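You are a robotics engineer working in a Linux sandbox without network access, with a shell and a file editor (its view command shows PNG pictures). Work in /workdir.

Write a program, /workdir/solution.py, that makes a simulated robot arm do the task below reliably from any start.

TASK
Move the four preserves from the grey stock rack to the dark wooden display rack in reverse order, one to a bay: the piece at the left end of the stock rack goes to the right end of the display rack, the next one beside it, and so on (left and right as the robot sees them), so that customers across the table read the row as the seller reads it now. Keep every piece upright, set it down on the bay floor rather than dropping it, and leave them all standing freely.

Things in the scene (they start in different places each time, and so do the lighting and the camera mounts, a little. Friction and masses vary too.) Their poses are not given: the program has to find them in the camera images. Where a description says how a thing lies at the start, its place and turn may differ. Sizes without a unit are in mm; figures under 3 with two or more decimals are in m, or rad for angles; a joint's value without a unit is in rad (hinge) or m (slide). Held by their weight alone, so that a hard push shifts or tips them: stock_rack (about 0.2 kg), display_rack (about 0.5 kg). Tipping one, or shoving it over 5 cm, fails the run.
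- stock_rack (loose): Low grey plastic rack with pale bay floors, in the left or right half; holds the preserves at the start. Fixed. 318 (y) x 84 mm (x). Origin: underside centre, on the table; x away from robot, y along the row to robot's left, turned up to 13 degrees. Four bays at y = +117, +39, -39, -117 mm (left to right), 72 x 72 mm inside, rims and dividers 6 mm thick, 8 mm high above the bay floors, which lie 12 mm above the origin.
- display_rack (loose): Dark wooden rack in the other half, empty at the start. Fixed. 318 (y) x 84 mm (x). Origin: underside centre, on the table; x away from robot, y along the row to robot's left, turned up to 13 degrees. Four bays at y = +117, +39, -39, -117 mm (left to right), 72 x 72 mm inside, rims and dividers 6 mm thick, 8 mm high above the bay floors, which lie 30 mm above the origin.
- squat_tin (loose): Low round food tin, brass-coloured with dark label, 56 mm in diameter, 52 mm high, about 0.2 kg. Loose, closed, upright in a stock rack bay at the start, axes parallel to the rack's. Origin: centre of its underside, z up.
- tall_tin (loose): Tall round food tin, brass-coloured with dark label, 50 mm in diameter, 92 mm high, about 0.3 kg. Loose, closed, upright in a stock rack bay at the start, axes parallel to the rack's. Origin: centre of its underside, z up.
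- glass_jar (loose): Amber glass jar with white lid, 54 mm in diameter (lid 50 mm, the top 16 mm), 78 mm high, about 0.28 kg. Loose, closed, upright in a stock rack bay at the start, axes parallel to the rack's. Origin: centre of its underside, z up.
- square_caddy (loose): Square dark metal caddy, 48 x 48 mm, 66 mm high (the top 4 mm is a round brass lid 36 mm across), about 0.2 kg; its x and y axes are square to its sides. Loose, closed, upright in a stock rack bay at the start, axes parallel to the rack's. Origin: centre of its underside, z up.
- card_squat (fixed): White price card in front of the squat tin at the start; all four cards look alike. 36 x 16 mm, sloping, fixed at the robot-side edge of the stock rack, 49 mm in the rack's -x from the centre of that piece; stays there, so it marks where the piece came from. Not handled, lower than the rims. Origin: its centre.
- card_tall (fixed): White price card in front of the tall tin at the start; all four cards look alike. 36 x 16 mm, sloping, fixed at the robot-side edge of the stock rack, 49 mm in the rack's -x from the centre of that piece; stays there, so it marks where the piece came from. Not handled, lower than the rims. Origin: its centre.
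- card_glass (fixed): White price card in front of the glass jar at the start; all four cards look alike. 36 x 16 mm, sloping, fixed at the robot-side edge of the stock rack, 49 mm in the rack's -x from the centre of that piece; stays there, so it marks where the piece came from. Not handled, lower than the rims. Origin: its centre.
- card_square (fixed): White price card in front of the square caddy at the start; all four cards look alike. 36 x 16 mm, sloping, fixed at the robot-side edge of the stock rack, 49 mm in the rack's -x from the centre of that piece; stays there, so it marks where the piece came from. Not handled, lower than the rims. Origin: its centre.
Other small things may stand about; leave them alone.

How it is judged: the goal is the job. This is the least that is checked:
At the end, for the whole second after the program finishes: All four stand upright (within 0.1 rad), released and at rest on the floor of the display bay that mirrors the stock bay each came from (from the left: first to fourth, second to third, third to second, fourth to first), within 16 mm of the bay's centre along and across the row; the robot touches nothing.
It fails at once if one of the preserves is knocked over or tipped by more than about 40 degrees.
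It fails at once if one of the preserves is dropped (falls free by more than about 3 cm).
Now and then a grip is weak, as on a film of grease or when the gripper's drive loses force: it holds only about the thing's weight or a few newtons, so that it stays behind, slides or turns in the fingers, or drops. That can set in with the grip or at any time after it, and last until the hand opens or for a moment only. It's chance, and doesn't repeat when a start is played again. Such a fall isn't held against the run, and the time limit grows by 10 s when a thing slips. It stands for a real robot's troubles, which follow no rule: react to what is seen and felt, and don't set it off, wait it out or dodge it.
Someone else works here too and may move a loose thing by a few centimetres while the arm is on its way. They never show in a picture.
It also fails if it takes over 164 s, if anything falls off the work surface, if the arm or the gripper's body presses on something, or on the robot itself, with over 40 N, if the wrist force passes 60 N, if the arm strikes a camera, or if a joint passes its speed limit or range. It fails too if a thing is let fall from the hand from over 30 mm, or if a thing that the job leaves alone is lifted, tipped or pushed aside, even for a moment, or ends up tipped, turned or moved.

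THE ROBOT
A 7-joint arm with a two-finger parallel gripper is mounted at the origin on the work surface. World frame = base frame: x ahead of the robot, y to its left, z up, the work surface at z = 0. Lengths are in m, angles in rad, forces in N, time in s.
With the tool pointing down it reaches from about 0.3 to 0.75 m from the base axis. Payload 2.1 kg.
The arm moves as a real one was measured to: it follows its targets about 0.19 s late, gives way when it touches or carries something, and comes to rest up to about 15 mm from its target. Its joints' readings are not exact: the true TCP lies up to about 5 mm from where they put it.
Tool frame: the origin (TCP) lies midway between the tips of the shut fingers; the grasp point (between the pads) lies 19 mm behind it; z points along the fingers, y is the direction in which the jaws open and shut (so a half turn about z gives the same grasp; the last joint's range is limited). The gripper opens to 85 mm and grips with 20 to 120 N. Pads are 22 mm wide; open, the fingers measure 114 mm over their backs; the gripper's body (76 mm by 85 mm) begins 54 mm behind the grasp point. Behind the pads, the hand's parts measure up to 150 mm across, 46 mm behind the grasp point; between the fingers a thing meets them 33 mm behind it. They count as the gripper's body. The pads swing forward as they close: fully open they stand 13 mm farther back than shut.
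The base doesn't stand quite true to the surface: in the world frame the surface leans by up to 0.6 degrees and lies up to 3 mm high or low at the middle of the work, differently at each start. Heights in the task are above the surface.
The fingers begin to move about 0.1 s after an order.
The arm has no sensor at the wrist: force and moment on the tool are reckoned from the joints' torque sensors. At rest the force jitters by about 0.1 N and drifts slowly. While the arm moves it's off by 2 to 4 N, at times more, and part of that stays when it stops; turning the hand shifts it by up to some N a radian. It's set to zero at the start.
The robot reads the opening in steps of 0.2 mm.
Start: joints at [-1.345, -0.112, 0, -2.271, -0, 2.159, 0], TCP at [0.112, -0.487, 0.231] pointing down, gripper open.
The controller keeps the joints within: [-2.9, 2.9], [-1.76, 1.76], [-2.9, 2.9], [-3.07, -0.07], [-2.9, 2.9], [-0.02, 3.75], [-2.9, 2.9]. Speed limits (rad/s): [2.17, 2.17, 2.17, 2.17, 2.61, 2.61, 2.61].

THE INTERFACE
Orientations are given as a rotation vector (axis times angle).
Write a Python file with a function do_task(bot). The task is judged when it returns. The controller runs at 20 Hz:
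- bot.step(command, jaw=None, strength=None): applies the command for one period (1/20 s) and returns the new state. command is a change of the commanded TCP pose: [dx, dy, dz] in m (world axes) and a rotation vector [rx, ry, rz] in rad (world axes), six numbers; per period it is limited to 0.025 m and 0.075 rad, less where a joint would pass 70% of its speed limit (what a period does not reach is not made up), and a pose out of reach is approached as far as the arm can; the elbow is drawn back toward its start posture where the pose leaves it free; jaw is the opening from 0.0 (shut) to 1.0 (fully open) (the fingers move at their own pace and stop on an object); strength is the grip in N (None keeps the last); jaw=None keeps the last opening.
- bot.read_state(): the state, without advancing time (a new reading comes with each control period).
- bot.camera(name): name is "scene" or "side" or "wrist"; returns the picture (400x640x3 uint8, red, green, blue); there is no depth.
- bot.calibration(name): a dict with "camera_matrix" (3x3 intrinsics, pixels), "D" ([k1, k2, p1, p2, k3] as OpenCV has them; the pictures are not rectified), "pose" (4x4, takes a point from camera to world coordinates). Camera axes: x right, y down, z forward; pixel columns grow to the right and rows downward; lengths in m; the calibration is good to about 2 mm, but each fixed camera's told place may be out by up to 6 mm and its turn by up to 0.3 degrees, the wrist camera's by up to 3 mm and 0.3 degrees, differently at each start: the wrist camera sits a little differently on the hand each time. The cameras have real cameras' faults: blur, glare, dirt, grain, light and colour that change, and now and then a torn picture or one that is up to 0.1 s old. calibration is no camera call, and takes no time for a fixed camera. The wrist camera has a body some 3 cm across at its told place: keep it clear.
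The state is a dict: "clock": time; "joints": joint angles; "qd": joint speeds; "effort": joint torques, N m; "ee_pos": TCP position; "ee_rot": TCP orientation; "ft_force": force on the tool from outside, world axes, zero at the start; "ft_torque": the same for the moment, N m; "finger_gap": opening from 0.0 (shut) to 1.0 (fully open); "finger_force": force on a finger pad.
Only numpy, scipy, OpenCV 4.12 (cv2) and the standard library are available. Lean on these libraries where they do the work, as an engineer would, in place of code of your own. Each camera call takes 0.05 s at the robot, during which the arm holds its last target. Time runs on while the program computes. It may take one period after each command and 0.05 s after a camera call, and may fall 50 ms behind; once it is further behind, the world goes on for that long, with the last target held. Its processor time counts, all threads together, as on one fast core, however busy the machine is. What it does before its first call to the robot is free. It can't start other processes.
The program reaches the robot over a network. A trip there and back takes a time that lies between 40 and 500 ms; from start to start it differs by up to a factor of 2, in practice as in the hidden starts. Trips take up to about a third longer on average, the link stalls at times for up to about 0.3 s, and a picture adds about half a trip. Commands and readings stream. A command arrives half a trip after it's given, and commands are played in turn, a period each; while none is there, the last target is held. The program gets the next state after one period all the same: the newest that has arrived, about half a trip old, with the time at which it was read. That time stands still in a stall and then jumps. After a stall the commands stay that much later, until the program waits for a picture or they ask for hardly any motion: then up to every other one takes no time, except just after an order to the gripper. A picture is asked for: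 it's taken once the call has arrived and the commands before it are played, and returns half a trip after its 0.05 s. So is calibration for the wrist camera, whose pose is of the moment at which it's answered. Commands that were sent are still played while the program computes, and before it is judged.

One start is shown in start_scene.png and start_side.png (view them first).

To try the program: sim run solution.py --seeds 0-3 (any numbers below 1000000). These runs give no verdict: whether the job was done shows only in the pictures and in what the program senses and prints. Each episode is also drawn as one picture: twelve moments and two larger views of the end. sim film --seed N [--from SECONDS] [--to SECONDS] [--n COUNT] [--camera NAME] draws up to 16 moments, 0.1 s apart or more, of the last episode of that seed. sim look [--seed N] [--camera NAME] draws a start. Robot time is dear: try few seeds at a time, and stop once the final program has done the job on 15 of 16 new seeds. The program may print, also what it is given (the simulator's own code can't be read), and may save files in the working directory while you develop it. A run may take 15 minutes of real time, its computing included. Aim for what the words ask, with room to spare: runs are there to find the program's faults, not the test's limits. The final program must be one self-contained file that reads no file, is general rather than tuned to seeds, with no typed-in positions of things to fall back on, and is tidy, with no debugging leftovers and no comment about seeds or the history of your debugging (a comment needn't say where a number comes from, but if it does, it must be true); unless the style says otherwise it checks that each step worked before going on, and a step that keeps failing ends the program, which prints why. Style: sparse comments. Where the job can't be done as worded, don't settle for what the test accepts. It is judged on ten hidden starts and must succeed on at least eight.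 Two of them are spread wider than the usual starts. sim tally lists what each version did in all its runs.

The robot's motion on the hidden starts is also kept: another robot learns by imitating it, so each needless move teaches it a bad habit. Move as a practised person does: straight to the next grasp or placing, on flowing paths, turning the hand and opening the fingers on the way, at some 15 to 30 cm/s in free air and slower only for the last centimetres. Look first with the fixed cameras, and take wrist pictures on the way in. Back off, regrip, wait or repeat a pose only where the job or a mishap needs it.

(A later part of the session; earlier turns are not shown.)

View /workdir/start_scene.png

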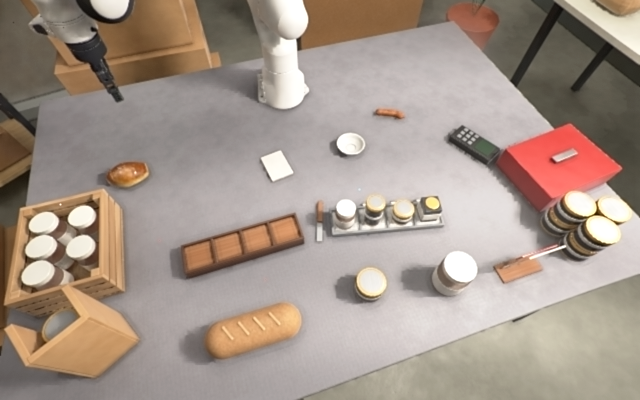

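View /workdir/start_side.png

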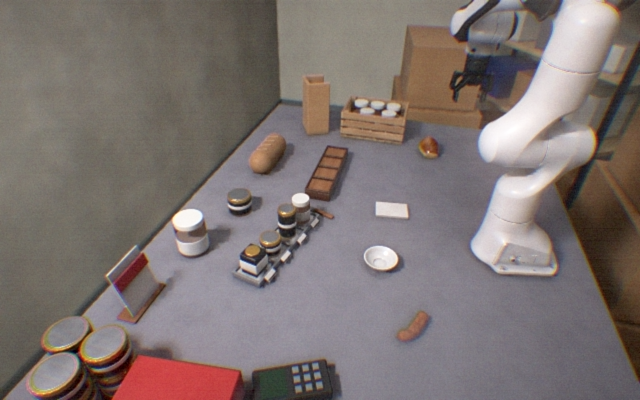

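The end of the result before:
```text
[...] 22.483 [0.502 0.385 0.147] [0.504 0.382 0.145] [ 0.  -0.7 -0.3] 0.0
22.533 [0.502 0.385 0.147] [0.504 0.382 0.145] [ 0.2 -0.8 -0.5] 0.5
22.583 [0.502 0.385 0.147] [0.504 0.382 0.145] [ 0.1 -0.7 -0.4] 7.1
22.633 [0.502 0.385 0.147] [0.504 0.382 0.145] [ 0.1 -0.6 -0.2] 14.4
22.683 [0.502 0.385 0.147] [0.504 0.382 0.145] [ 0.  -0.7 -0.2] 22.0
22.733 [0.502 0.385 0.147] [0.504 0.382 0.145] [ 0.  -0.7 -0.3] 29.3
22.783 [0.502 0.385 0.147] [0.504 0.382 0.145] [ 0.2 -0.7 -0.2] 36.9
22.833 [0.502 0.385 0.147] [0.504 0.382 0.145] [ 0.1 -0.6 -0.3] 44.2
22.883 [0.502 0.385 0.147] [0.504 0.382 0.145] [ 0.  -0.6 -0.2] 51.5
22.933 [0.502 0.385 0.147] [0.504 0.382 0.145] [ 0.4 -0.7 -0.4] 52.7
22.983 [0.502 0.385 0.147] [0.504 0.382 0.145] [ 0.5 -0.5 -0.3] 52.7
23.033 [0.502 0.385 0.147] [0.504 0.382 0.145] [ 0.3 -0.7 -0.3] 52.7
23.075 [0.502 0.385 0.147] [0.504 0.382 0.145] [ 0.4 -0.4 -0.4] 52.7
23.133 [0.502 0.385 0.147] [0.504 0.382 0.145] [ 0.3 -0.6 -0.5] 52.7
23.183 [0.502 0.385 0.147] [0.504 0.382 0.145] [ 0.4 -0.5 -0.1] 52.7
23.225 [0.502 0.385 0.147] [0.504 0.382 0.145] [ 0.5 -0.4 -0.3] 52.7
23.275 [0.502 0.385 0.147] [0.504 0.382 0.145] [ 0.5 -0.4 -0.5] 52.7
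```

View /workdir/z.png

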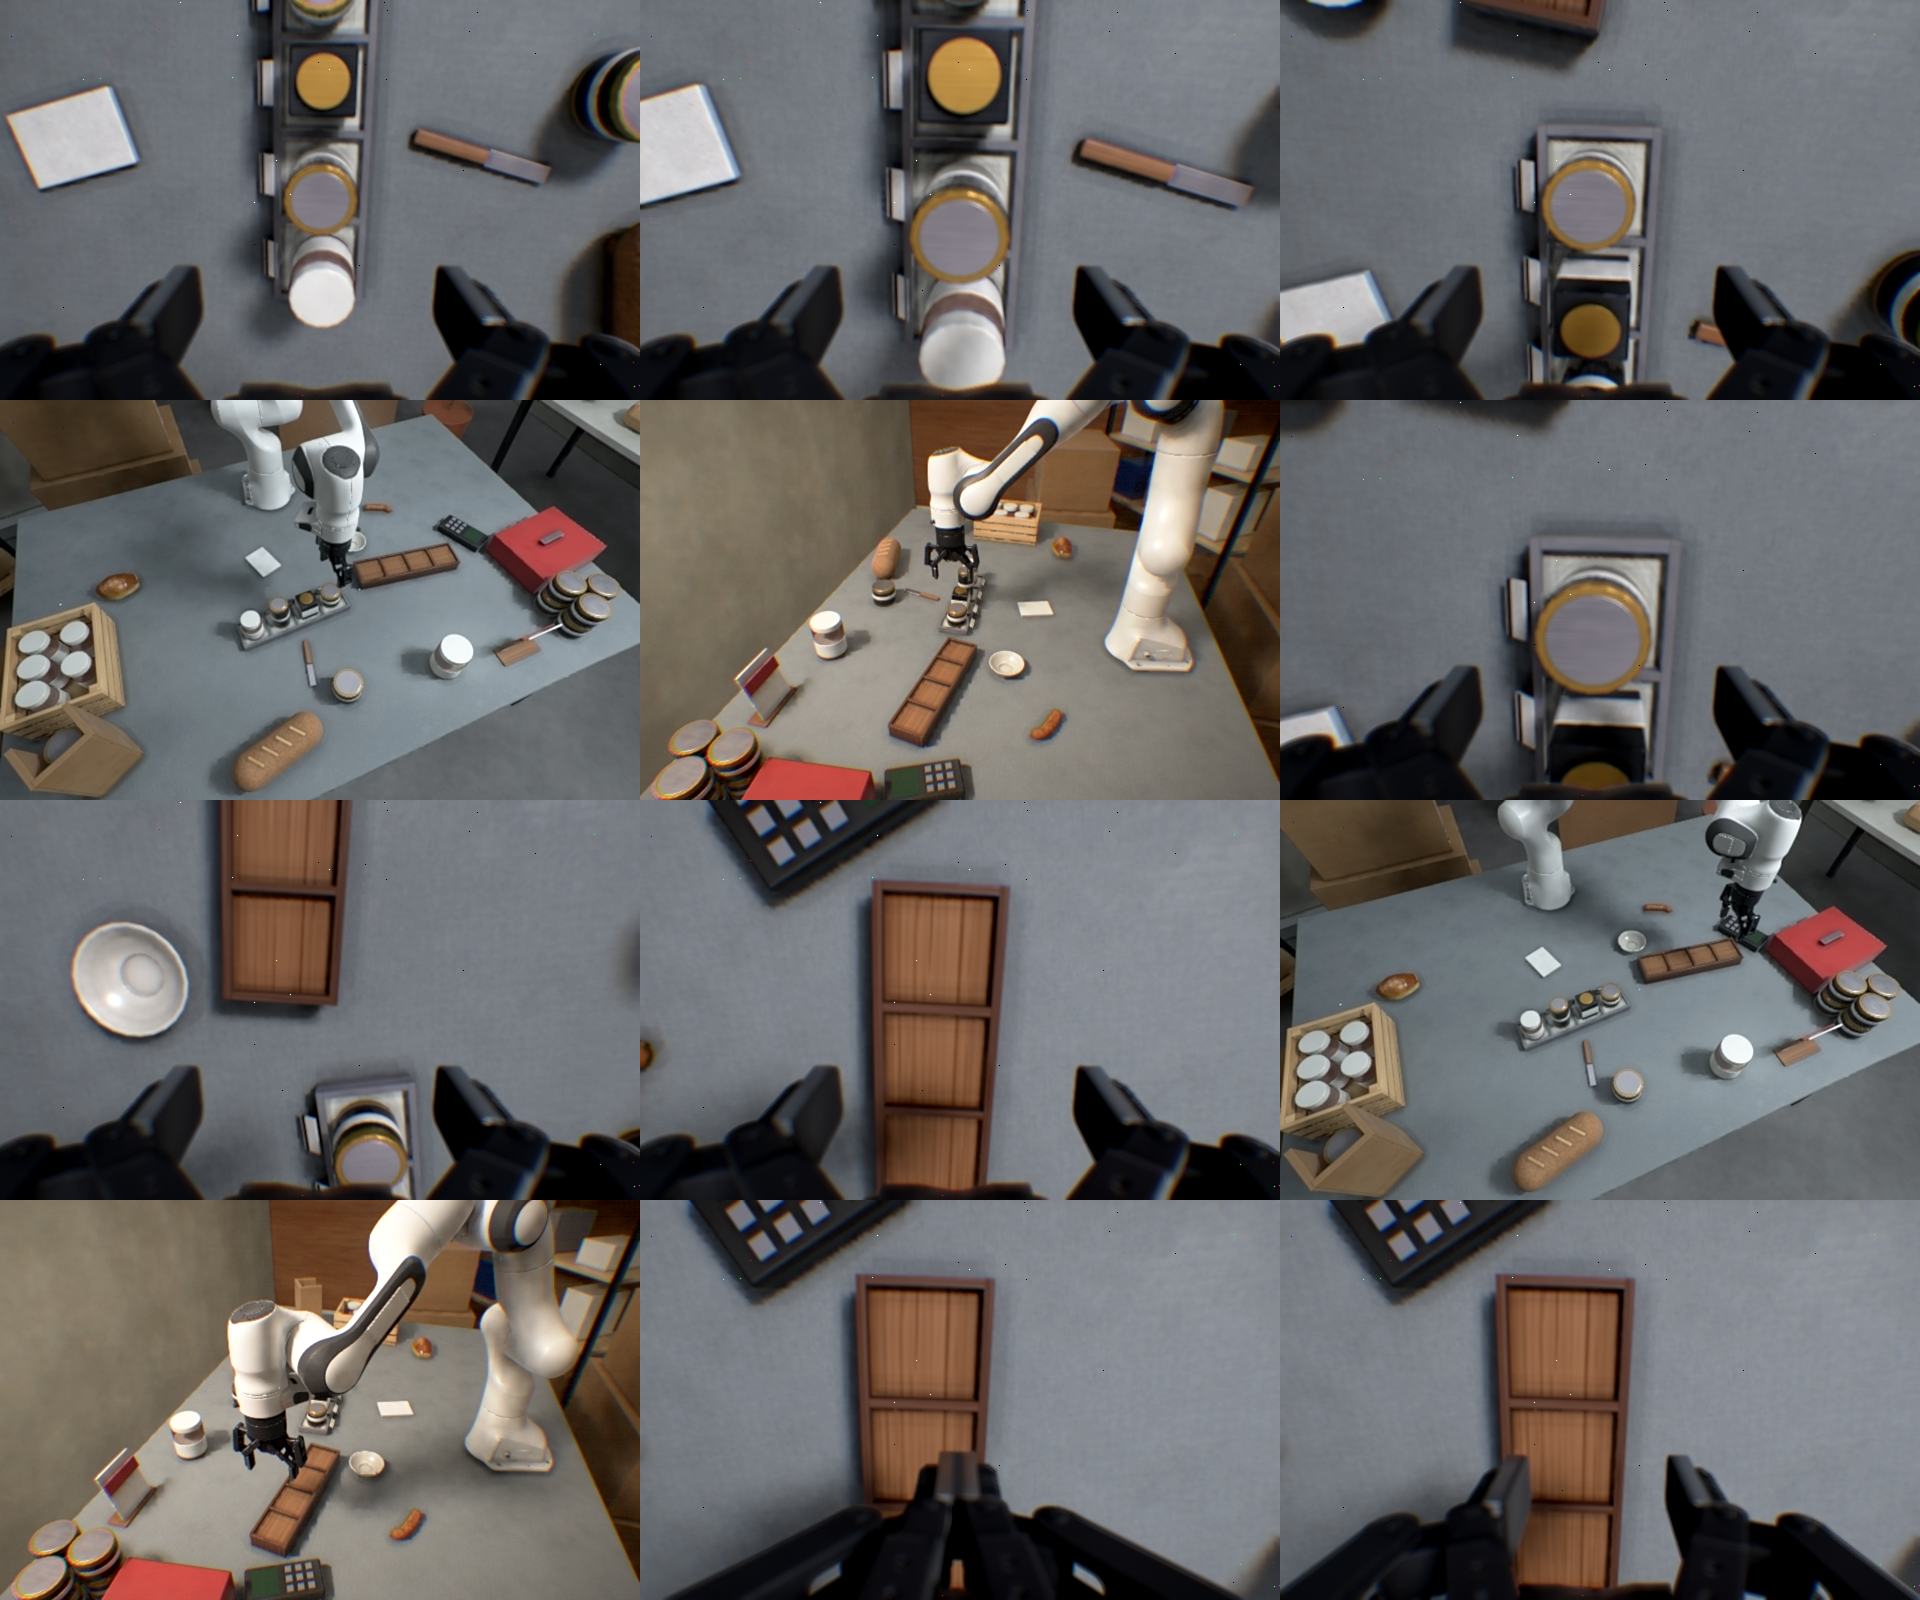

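```bash
cd /workdir; cat > vis.py <<'E'
import itertools
from collections import namedtuple

import cv2
import numpy as np
from scipy import ndimage
from scipy.spatial.transform import Rotation

cv2.setNumThreads(1)

UP = np.array([0.0, 0.0, 1.0])
BAY_Y = (0.117, 0.039, -0.039, -0.117)
BAY_HALF, RIM = 0.036, 0.008
RACK_HALF = np.array([0.042, 0.159])

# Expected step across an edge, as (log brightness, warmth); ANY accepts every contrast.
ANY, LIGHTER, DARKER = (0.0, 0.0), (1.0, 0.0), (-1.0, 0.0)
WARMER, COOLER = (0.0, 1.0), (0.0, -1.0)
TO_BRASS, FROM_BRASS = (0.7, 0.7), (-0.7, -0.7)
TO_AMBER, FROM_AMBER = (-0.8, 0.6), (0.8, -0.6)

# rings: (radius, height, step going outward); bands: (radius, height, step going upward).
Kind = namedtuple("Kind", "name radius height square rings bands")
KINDS = (
    Kind("squat tin", 0.028, 0.052, False,
         ((0.028, 0.051, COOLER), (0.024, 0.052, WARMER)),
         ((0.028, 0.047, TO_BRASS), (0.028, 0.032, DARKER), (0.028, 0.020, LIGHTER))),
    Kind("tall tin", 0.025, 0.092, False,
         ((0.025, 0.091, COOLER), (0.021, 0.092, WARMER)),
         ((0.025, 0.087, TO_BRASS), (0.025, 0.053, DARKER), (0.025, 0.039, LIGHTER))),
    Kind("glass jar", 0.027, 0.078, False,
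         ((0.025, 0.077, DARKER),),
         ((0.025, 0.062, FROM_AMBER), (0.027, 0.045, TO_AMBER), (0.027, 0.010, FROM_AMBER))),
    Kind("square caddy", 0.024, 0.066, True,
         ((0.018, 0.065, FROM_BRASS),),
         ((0.024, 0.044, DARKER), (0.024, 0.014, LIGHTER))),
)


def pose_of(position, yaw=0.0):
    pose = np.eye(4)
    pose[:2, :2] = [[np.cos(yaw), -np.sin(yaw)], [np.sin(yaw), np.cos(yaw)]]
    pose[:3, 3] = position
    return pose


def yaw_of(pose):
    return np.arctan2(pose[1, 0], pose[0, 0])


def to_world(pose, points):
    return np.asarray(points) @ pose[:3, :3].T + pose[:3, 3]


def to_local(pose, points):
    return (np.asarray(points) - pose[:3, 3]) @ pose[:3, :3]


def nudged(pose, change):
    """The pose shifted by change[:3] and turned about its own origin by change[3:]."""
    out = pose.copy()
    out[:3, :3] = Rotation.from_rotvec(change[3:]).as_matrix() @ pose[:3, :3]
    out[:3, 3] += change[:3]
    return out


# An edge sample is a row of: point (3), tangent (3), direction of crossing (3), step (2).
def samples(points, along, across, step):
    n = len(points)
    return np.hstack([points] + [np.broadcast_to(v, (n, len(np.atleast_2d(v)[0])))
                                 for v in (along, across, step)])


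def line(a, b, across, step, spacing=0.008):
    a, b = np.array(a), np.array(b)
    length = np.linalg.norm(b - a)
    n = max(2, round(length / spacing))
    points = a + (np.arange(n)[:, None] + 0.5) / n * (b - a)
    return samples(points, (b - a) / length, across, step)


def box_sides(centre, half):
    for out in np.array([[1.0, 0, 0], [0, 1.0, 0], [-1.0, 0, 0], [0, -1.0, 0]]):
        size = np.r_[half, 0.0]
        middle = np.r_[centre, 0.0] + out * size
        reach = np.array([-out[1], out[0], 0.0]) * size
        yield middle - reach, middle + reach, out


def blocked_by_box(eye, points, low, high):
    ray = points - eye
    ray[np.abs(ray) < 1e-9] = 1e-9
    t0, t1 = (np.array(low) - eye) / ray, (np.array(high) - eye) / ray
    enter, leave = np.minimum(t0, t1).max(1), np.maximum(t0, t1).min(1)
    return (enter < leave) & (enter < 1) & (leave > 0)


class Rack:
    def __init__(self, name, floor, outline):
        self.name, self.floor, self.outline = name, floor, outline
        self.pose = None

    def bay(self, index):
        return self.pose @ pose_of([0.0, BAY_Y[index], self.floor])

    def edges(self, eye):
        rows, top = [], self.floor + RIM
        for a, b, out in box_sides((0, 0), RACK_HALF):
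            z = UP * (0.0 if (eye - a) @ out > 0 else top)
            rows.append(line(a + z, b + z, out, self.outline))
        for y in BAY_Y:
            for a, b, out in box_sides((0, y), (BAY_HALF, BAY_HALF)):
                z = UP * (top if (eye - a) @ out > 0 else self.floor)
                rows.append(line(a + z, b + z, out, DARKER))
        return np.vstack(rows)

    def hides(self, eye, points):
        return blocked_by_box(eye, points, np.r_[-RACK_HALF, 0], np.r_[RACK_HALF, self.floor - 0.002])


class Piece:
    TURN = np.linspace(0, 2 * np.pi, 36, endpoint=False)
    OUT = np.c_[np.cos(TURN), np.sin(TURN), 0 * TURN]
    ALONG = np.cross(UP, OUT)

    def __init__(self, kind, pose=None):
        self.kind, self.name, self.pose = kind, kind.name, pose

    def edges(self, eye):
        kind, rows = self.kind, []
        if eye[2] > kind.height:
            for i, (radius, z, step) in enumerate(kind.rings):
                rows.append(samples(self.OUT * radius + UP * z, self.ALONG, self.OUT, step))
        if kind.square:
            for a, b, out in box_sides((0, 0), (kind.radius, kind.radius)):
                if (eye - a) @ out > 0.15 * np.linalg.norm(eye - a):
                    rows += [line(a + UP * z, b + UP * z, UP, step, 0.005) for _, z, step in kind.bands]
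                else:
                    z = UP * (kind.height - 0.004)
                    rows.append(line(a + z, b + z, out, LIGHTER, 0.005))
            return np.vstack(rows)
        for radius, z, step in kind.bands:
            points = self.OUT * radius + UP * z
            sight = eye - points
            facing = (sight * self.OUT).sum(1) > 0.15 * np.linalg.norm(sight, axis=1)
            rows.append(samples(points, self.ALONG, UP, step)[facing])
        distance = np.hypot(*eye[:2])
        if distance > 0.3 * np.linalg.norm(eye) and distance > 2 * kind.radius:
            for side in (-1, 1):
                angle = np.arctan2(eye[1], eye[0]) + side * np.arccos(kind.radius / distance)
                out = np.array([np.cos(angle), np.sin(angle), 0.0])
                foot = out * kind.radius
                rows.append(line(foot + UP * 0.008, foot + UP * (kind.height - 0.008), out, ANY))
        return np.vstack(rows)

    def hides(self, eye, points):
        radius, height = self.kind.radius + 0.002, self.kind.height + 0.002
        if self.kind.square:
            return blocked_by_box(eye, points, (-radius, -radius, 0), (radius, radius, height))
        ray = points - eye
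        ray[np.abs(ray) < 1e-9] = 1e-9
        t = np.clip(np.sort((np.array([0, height]) - eye[2]) / ray[:, 2:], axis=1), 0, 1)
        nearest = np.clip(-(ray[:, :2] @ eye[:2]) / (ray[:, :2] ** 2).sum(1), t[:, 0], t[:, 1])
        miss = np.linalg.norm(eye[:2] + nearest[:, None] * ray[:, :2], axis=1)
        return (t[:, 0] < t[:, 1]) & (miss < radius)


class View:
    """An undistorted picture with its camera pose, and the fitting of edge models to it."""
    maps = {}

    def __init__(self, image, calibration, pose, blur, hand=None):
        self.K, self.pose, self.hand = calibration["camera_matrix"], pose, hand
        key = self.K.tobytes()
        if key not in self.maps:
            self.maps[key] = cv2.initUndistortRectifyMap(
                self.K, calibration["D"], None, self.K, image.shape[1::-1], cv2.CV_16SC2)
        self.image = cv2.remap(image, *self.maps[key], cv2.INTER_LINEAR, borderMode=cv2.BORDER_REPLICATE)
        smooth = cv2.GaussianBlur(self.image.astype(np.float32), (0, 0), blur)
        level = cv2.log(smooth + 0.6 * float(np.median(smooth[::8, ::8])))
        self.tone = cv2.transform(level, np.array([[0.3, 0.55, 0.15], [1.0, 0.2, -1.2]]))
        gain = (blur + 0.7) / 8
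        self.slope = cv2.merge([cv2.Sobel(self.tone, -1, 1, 0, scale=gain),
                                cv2.Sobel(self.tone, -1, 0, 1, scale=gain)])

    def project(self, points):
        return self.pixels(to_local(self.pose, points))

    def pixels(self, seen):
        depth = np.maximum(seen[..., 2], 0.01)
        return np.stack([seen[..., i] / depth * float(self.K[i, i]) + float(self.K[i, 2])
                         for i in (0, 1)], -1).astype(np.float32)

    def flatten(self, layer, xs, ys, z):
        grid = np.stack(np.meshgrid(xs, ys, [z], indexing="ij"), -1)[:, :, 0]
        return cv2.remap(layer, self.project(grid), None, cv2.INTER_LINEAR, borderMode=cv2.BORDER_REPLICATE)

    def outline(self, things, others=()):
        """Visible edge samples of the things: world points, image normals, expected steps."""
        eye, parts = self.pose[:3, 3], []
        for thing in things:
            rows = thing.edges(to_local(thing.pose, eye))
            turn = thing.pose[:3, :3].T
            rows = np.hstack([to_world(thing.pose, rows[:, :3]), rows[:, 3:6] @ turn,
                              rows[:, 6:9] @ turn, rows[:, 9:]])
            for other in (*things, *others):
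                if other is not thing:
                    rows = rows[~other.hides(to_local(other.pose, eye), to_local(other.pose, rows[:, :3]))]
            parts.append(rows)
        rows = np.vstack(parts)
        points = rows[:, :3]
        at = self.project(points)
        along = self.project(points + 0.001 * rows[:, 3:6]) - at
        across = self.project(points + 0.001 * rows[:, 6:9]) - at
        normals = along[:, ::-1] * [1, -1] / (np.linalg.norm(along, axis=1, keepdims=True) + 1e-9)
        normals *= np.where((normals * across).sum(1) < 0, -1, 1)[:, None]
        keep = self.clear(at)
        return points[keep], normals[keep].astype(np.float32), rows[keep, 9:].astype(np.float32)

    def clear(self, at):
        height, width = self.image.shape[:2]
        inside = ((at > 3) & (at < (width - 4, height - 4))).all(-1)
        if self.hand is not None:
            inside &= self.hand[np.clip(at[..., 1], 0, height - 1).astype(int),
                                np.clip(at[..., 0], 0, width - 1).astype(int)] == 0
        return inside

    def response(self, at, normals, steps):
        slope = cv2.remap(self.slope, at, None, cv2.INTER_LINEAR)
        light = slope[..., 0] * normals[:, 0] + slope[..., 2] * normals[:, 1]
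        warm = slope[..., 1] * normals[:, 0] + slope[..., 3] * normals[:, 1]
        signed = light * steps[:, 0] + warm * steps[:, 1]
        free = ~steps.any(1)
        signed[:, free] = 0.6 * np.hypot(light[:, free], warm[:, free])
        return signed, slope

    def scores(self, outline, shifts):
        """Agreement, at most 1, of the outline with the picture for each shift in the world."""
        points, normals, steps = outline
        if len(points) < 8:
            return np.zeros(len(shifts))
        seen = to_local(self.pose, points).astype(np.float32)
        at = self.pixels(seen + (shifts @ self.pose[:3, :3]).astype(np.float32)[:, None])
        signed, slope = self.response(at, normals, steps)
        return (signed / np.sqrt(np.einsum("ijk,ijk->ij", slope, slope) * 0.5 + signed ** 2 * 0.5 + 0.06 ** 2)).mean(1)

    def score(self, things, others=()):
        return self.scores(self.outline(things, others), np.zeros((1, 3)))[0]

    def search(self, things, others, reach, spacing, turns=(0.0,)):
        """Moves the things as one to where they agree best with the picture, level with the table."""
        points, normals, steps = self.outline(things, others)
        shifts, centre = shift_grid(reach, spacing), things[0].pose[:3, 3].copy()
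        best = (-1.0, None)
        for turn in turns:
            motion = pose_of(centre, turn) @ pose_of(-centre)
            scores = self.scores((to_world(motion, points), normals, steps), shifts)
            if scores.max() > best[0]:
                best = (scores.max(), pose_of(shifts[scores.argmax()]) @ motion)
        for thing in things:
            thing.pose = best[1] @ thing.pose
        return best[0]

    def refine(self, things, others, spread, windows=(4, 3, 2)):
        """Robust least squares on edge positions; spread is the prior on shift and turn."""
        start, change = things[0].pose.copy(), np.zeros(6)
        offsets = [np.linalg.inv(start) @ thing.pose for thing in things]
        prior = np.diag(1 / np.maximum(spread, 1e-6) ** 2)
        for window in windows:
            points, normals, steps = self.outline(things, others)
            if len(points) < 8:
                return 0.0
            at = self.project(points)
            probe = np.arange(-window, window + 0.1, 0.25, dtype=np.float32)
            signed = self.response(at + probe[:, None, None] * normals, normals, steps)[0]
            peak = signed.max(0)
            top = np.maximum(signed - 0.7 * peak, 0) + 1e-9
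            error = probe @ top / top.sum(0)
            trust = np.clip(peak / 0.1, 0, 1) * (np.abs(probe[signed.argmax(0)]) < window)
            arm = points - things[0].pose[:3, 3]
            moves = [np.broadcast_to(e, arm.shape) for e in np.eye(3)] + [np.cross(e, arm) for e in np.eye(3)]
            jacobian = np.stack([((self.project(points + 1e-3 * m) - at) * normals).sum(1) * 1e3
                                 for m in moves], 1).astype(float)
            update = np.zeros(6)
            for _ in range(4):
                weight = 0.3 * trust / (1 + ((error - jacobian @ update) / (0.35 * window)) ** 2)
                update = np.linalg.solve(jacobian.T * weight @ jacobian + prior,
                                         jacobian.T @ (weight * error) - prior @ change)
            change += update
            for thing, offset in zip(things, offsets):
                thing.pose = nudged(start, change) @ offset
        return self.score(things, others)


def shift_grid(reach, spacing):
    axis = np.arange(-round(reach / spacing), round(reach / spacing) + 1) * spacing
    return np.stack(np.meshgrid(axis, axis, [0.0], indexing="ij"), -1).reshape(-1, 3)


def rack_candidates(evidence, xs, ys, count):
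    """Poses at which a rack-sized rectangle holds much evidence and its surroundings little."""
    cell, found = xs[1] - xs[0], []
    axis = np.arange(-0.2, 0.2 + cell / 2, cell)
    grid = np.stack(np.meshgrid(axis, axis, [0.0], indexing="ij"), -1)[:, :, 0]
    yaws, maps = np.radians(np.arange(-24, 25, 4)), []
    for yaw in yaws:
        outside = (np.abs(to_local(pose_of([0, 0, 0], yaw), grid)[..., :2]) - RACK_HALF).max(-1)
        inner, border = outside < 0, (outside > 0.012) & (outside < 0.035)
        maps.append(cv2.filter2D(evidence, -1, inner / inner.sum() - 0.7 * border / border.sum(),
                                 borderType=cv2.BORDER_CONSTANT))
    best, turn = np.max(maps, 0), np.argmax(maps, 0)
    peaks = np.argwhere(best == ndimage.maximum_filter(best, round(0.1 / cell)))
    for i, j in sorted(peaks, key=lambda p: -best[tuple(p)])[:count]:
        found.append(pose_of([xs[i], ys[j], 0.0], yaws[turn[i, j]]))
    return found


FLAT = np.array([0.01, 0.01, 0, 0, 0, 0.1])


def find_racks(view, stock, display):
    """Sets both racks' poses; returns the pieces from left to right and the worst agreement."""
    xs, ys = np.arange(0.25, 0.82, 0.005), np.arange(-0.64, 0.64, 0.005)
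    warmth = view.flatten(view.tone[..., 1].copy(), xs, ys, 0.025)
    warmth = np.clip((warmth - np.median(warmth)) / 0.2, 0, 1)
    fits = []
    for display.pose in rack_candidates(warmth, xs, ys, 3):
        view.search([display], (), 0.018, 0.003, np.radians([-4, -2, 0, 2, 4]))
        fits.append((view.refine([display], (), FLAT, (2, 2)), display.pose))
    display_score, display.pose = max(fits, key=lambda fit: fit[0])

    busy = cv2.blur(np.minimum(np.linalg.norm(view.slope, axis=2), 0.15), (3, 3))
    busy = view.flatten(busy, xs, ys, 0.035)
    grid = np.stack(np.meshgrid(xs, ys, [0.0], indexing="ij"), -1)[:, :, 0]
    busy[(np.abs(to_local(display.pose, grid)[..., :2]) < RACK_HALF + 0.01).all(-1)] = np.median(busy)
    fits = [fit_row(view, stock, pose) for pose in rack_candidates(busy, xs, ys, 2)]
    _, stock.pose, pieces = max(fits, key=lambda fit: fit[0])
    view.refine([stock] + pieces, (), FLAT, (2, 2))
    scores = [view.score([piece], [p for p in pieces if p is not piece]) for piece in pieces]
    return pieces, [display_score]+scores,[f[0] for f in fits]


def fit_row(view, stock, guess):
    """The stock rack's pose near a guess, together with the order of the pieces in it."""
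    reach, cell = 0.06, 0.003
    shifts = shift_grid(reach, cell)
    n = round(np.sqrt(len(shifts)))
    stock.pose = guess
    maps = np.array([[ndimage.maximum_filter(
        view.scores(view.outline([Piece(kind, stock.bay(bay))]), shifts).reshape(n, n), 2)
        for kind in KINDS] for bay in range(4)])
    orders, best = np.array(list(itertools.permutations(range(4)))), (-9.0,)
    for turn in np.radians(np.arange(-12, 12.1, 1.5)):
        turned = guess @ pose_of([0, 0, 0], turn)
        moved = [(to_world(turned, [0, y, 0]) - to_world(guess, [0, y, 0]))[:2] / cell for y in BAY_Y]
        aligned = np.array([np.roll(m, -np.round(d).astype(int), (1, 2)) for m, d in zip(maps, moved)])
        total = aligned[np.arange(4), orders].mean(1).reshape(len(orders), -1)
        order, at = np.unravel_index(total.argmax(), total.shape)
        if total.max() > best[0]:
            best = (total.max(), pose_of(shifts[at]) @ turned, orders[order])
    score, stock.pose, order = best
    return score, stock.pose, [Piece(KINDS[k], stock.bay(bay)) for bay, k in enumerate(order)]
E
cat > dbg.py <<'E'
import numpy as np, cv2
def draw(view,things,others=(),centre=None,size=(200,140),k=3):
    p,n,s=view.outline(things,others);at=view.project(p)
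    if centre is None: o=np.zeros(2);im=view.image
    else:
        o=np.round(view.project(centre)-np.array(size)/2);im=cv2.warpAffine(view.image,np.float32([[1,0,-o[0]],[0,1,-o[1]]]),size)
    im=cv2.resize(im,None,fx=k,fy=k,interpolation=cv2.INTER_CUBIC)
    for a in at: cv2.circle(im,tuple(np.round((a-o+.5)*k-.5).astype(int)),1,(255,0,0),-1)
    return im
def sheet(ims,n,f='z.png'):
    ims=list(ims);ims+=[ims[0]*0]*(-len(ims)%n)
    cv2.imwrite(f,np.vstack([np.hstack(ims[i:i+n]) for i in range(0,len(ims),n)])[...,::-1])
E
cat > t1.py <<'E'
from vis import *; from dbg import *; import pickle,time
ims=[];prof={k.name:[] for k in KINDS}
for s in range(24):
    d=pickle.load(open(f'data/s{s}.pkl','rb'));t=time.process_time()
    v=View(d['scene'],d['scene_cal'],d['scene_cal']['pose'],.7)
    st,di=Rack('stock',.012,ANY),Rack('display',.03,COOLER)
    ps,sc,f=find_racks(v,st,di)
    print(s,[p.name[:3]+p.name[3] for p in ps],np.round(sc,2),np.round(f,2),st.pose[:2,3].round(3),round(np.degrees(yaw_of(st.pose))),di.pose[:2,3].round(3),round(np.degrees(yaw_of(di.pose))),round(time.process_time()-t,2))
    ims.append(draw(v,[st]+ps,(),st.pose[:3,3]+UP*.03,(160,100)))
sheet(ims,4)
E
python3 t1.py
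```

View /workdir/z.png

```text
0 ['squa', 'glas', 'tall', 'squa'] [0.72 0.2  0.56 0.27 0.45] [0.38 0.25] [0.515 0.316] -13 [ 0.538 -0.162] 6 0.72
1 ['tall', 'squa', 'squa', 'glas'] [0.66 0.27 0.33 0.62 0.71] [0.53 0.16] [ 0.504 -0.119] 11 [0.635 0.307] -2 0.63
2 ['glas', 'squa', 'squa', 'tall'] [0.7  0.69 0.39 0.79 0.43] [0.58 0.43] [0.495 0.234] -10 [ 0.644 -0.139] -11 0.67
3 ['squa', 'squa', 'tall', 'glas'] [0.67 0.25 0.78 0.44 0.77] [0.6  0.22] [ 0.509 -0.099] 3 [0.485 0.275] -8 0.63
4 ['squa', 'glas', 'tall', 'squa'] [0.57 0.81 0.59 0.28 0.37] [0.56 0.2 ] [0.571 0.113] -10 [ 0.571 -0.246] -8 0.66
5 ['glas', 'squa', 'tall', 'squa'] [0.7  0.69 0.84 0.46 0.33] [0.6  0.53] [ 0.584 -0.098] -7 [0.555 0.332] -11 0.65
6 ['squa', 'tall', 'squa', 'glas'] [0.51 0.16 0.34 0.72 0.57] [0.51 0.2 ] [0.536 0.295] -4 [ 0.561 -0.193] -4 0.65
7 ['tall', 'squa', 'squa', 'glas'] [0.76 0.45 0.77 0.3  0.71] [0.57 0.22] [ 0.589 -0.15 ] -8 [0.617 0.341] 8 0.62
8 ['squa', 'tall', 'glas', 'squa'] [0.66 0.3  0.41 0.73 0.79] [0.56 0.21] [0.463 0.323] 7 [ 0.616 -0.207] -3 0.61
9 ['squa', 'glas', 'squa', 'tall'] [0.7  0.34 0.75 0.69 0.44] [0.63 0.18] [ 0.519 -0.29 ] 8 [0.664 0.226] 11 0.58
10 ['squa', 'tall', 'squa', 'glas'] [0.67 0.5  0.38 0.23 0.67] [0.48 0.37] [0.585 0.213] -9 [ 0.494 -0.28 ] 9 0.64
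11 ['squa', 'squa', 'glas', 'tall'] [0.57 0.74 0.29 0.58 0.42] [0.54 0.28] [0.505 0.299] -13 [ 0.562 -0.263] -9 0.63
12 ['squa', 'tall', 'glas', 'squa'] [0.6  0.26 0.31 0.69 0.79] [0.59 0.17] [ 0.59  -0.319] -8 [0.569 0.319] -10 0.62
13 ['squa', 'tall', 'glas', 'squa'] [0.68 0.19 0.45 0.53 0.87] [0.59 0.19] [ 0.46  -0.193] -6 [0.457 0.192] -13 0.68
14 ['squa', 'glas', 'tall', 'squa'] [0.7  0.41 0.72 0.42 0.87] [0.62 0.35] [ 0.457 -0.31 ] 10 [0.442 0.122] 6 0.63
15 ['glas', 'squa', 'squa', 'tall'] [0.7  0.74 0.34 0.79 0.42] [0.62 0.3 ] [0.479 0.203] -11 [ 0.467 -0.282] -4 0.65
16 ['glas', 'squa', 'tall', 'squa'] [0.69 0.49 0.85 0.4  0.27] [0.57 0.15] [ 0.602 -0.262] -6 [0.437 0.125] 9 0.69
17 ['squa', 'tall', 'glas', 'squa'] [0.64 0.25 0.23 0.66 0.64] [0.44 0.31] [0.499 0.121] -2 [ 0.454 -0.254] 3 0.64
18 ['tall', 'squa', 'squa', 'glas'] [0.67 0.27 0.26 0.78 0.68] [0.54 0.21] [ 0.641 -0.152] -11 [0.464 0.264] 2 0.56
19 ['squa', 'tall', 'squa', 'glas'] [0.72 0.88 0.45 0.41 0.7 ] [0.62 0.22] [ 0.541 -0.09 ] -13 [0.62 0.26] 1 0.55
20 ['glas', 'squa', 'tall', 'squa'] [0.7  0.7  0.23 0.39 0.44] [0.5  0.21] [ 0.487 -0.168] 0 [0.449 0.193] 12 0.68
21 ['squa', 'glas', 'tall', 'squa'] [0.7  0.33 0.52 0.37 0.79] [0.54 0.24] [0.476 0.2  ] -10 [ 0.601 -0.091] -10 0.57
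22 ['squa', 'tall', 'squa', 'glas'] [0.67 0.82 0.43 0.37 0.73] [0.6  0.18] [ 0.519 -0.194] 3 [0.623 0.155] 7 0.52
23 ['squa', 'glas', 'squa', 'tall'] [0.68 0.91 0.73 0.38 0.44] [0.63 0.23] [0.595 0.212] -10 [ 0.652 -0.245] -7 0.59
```

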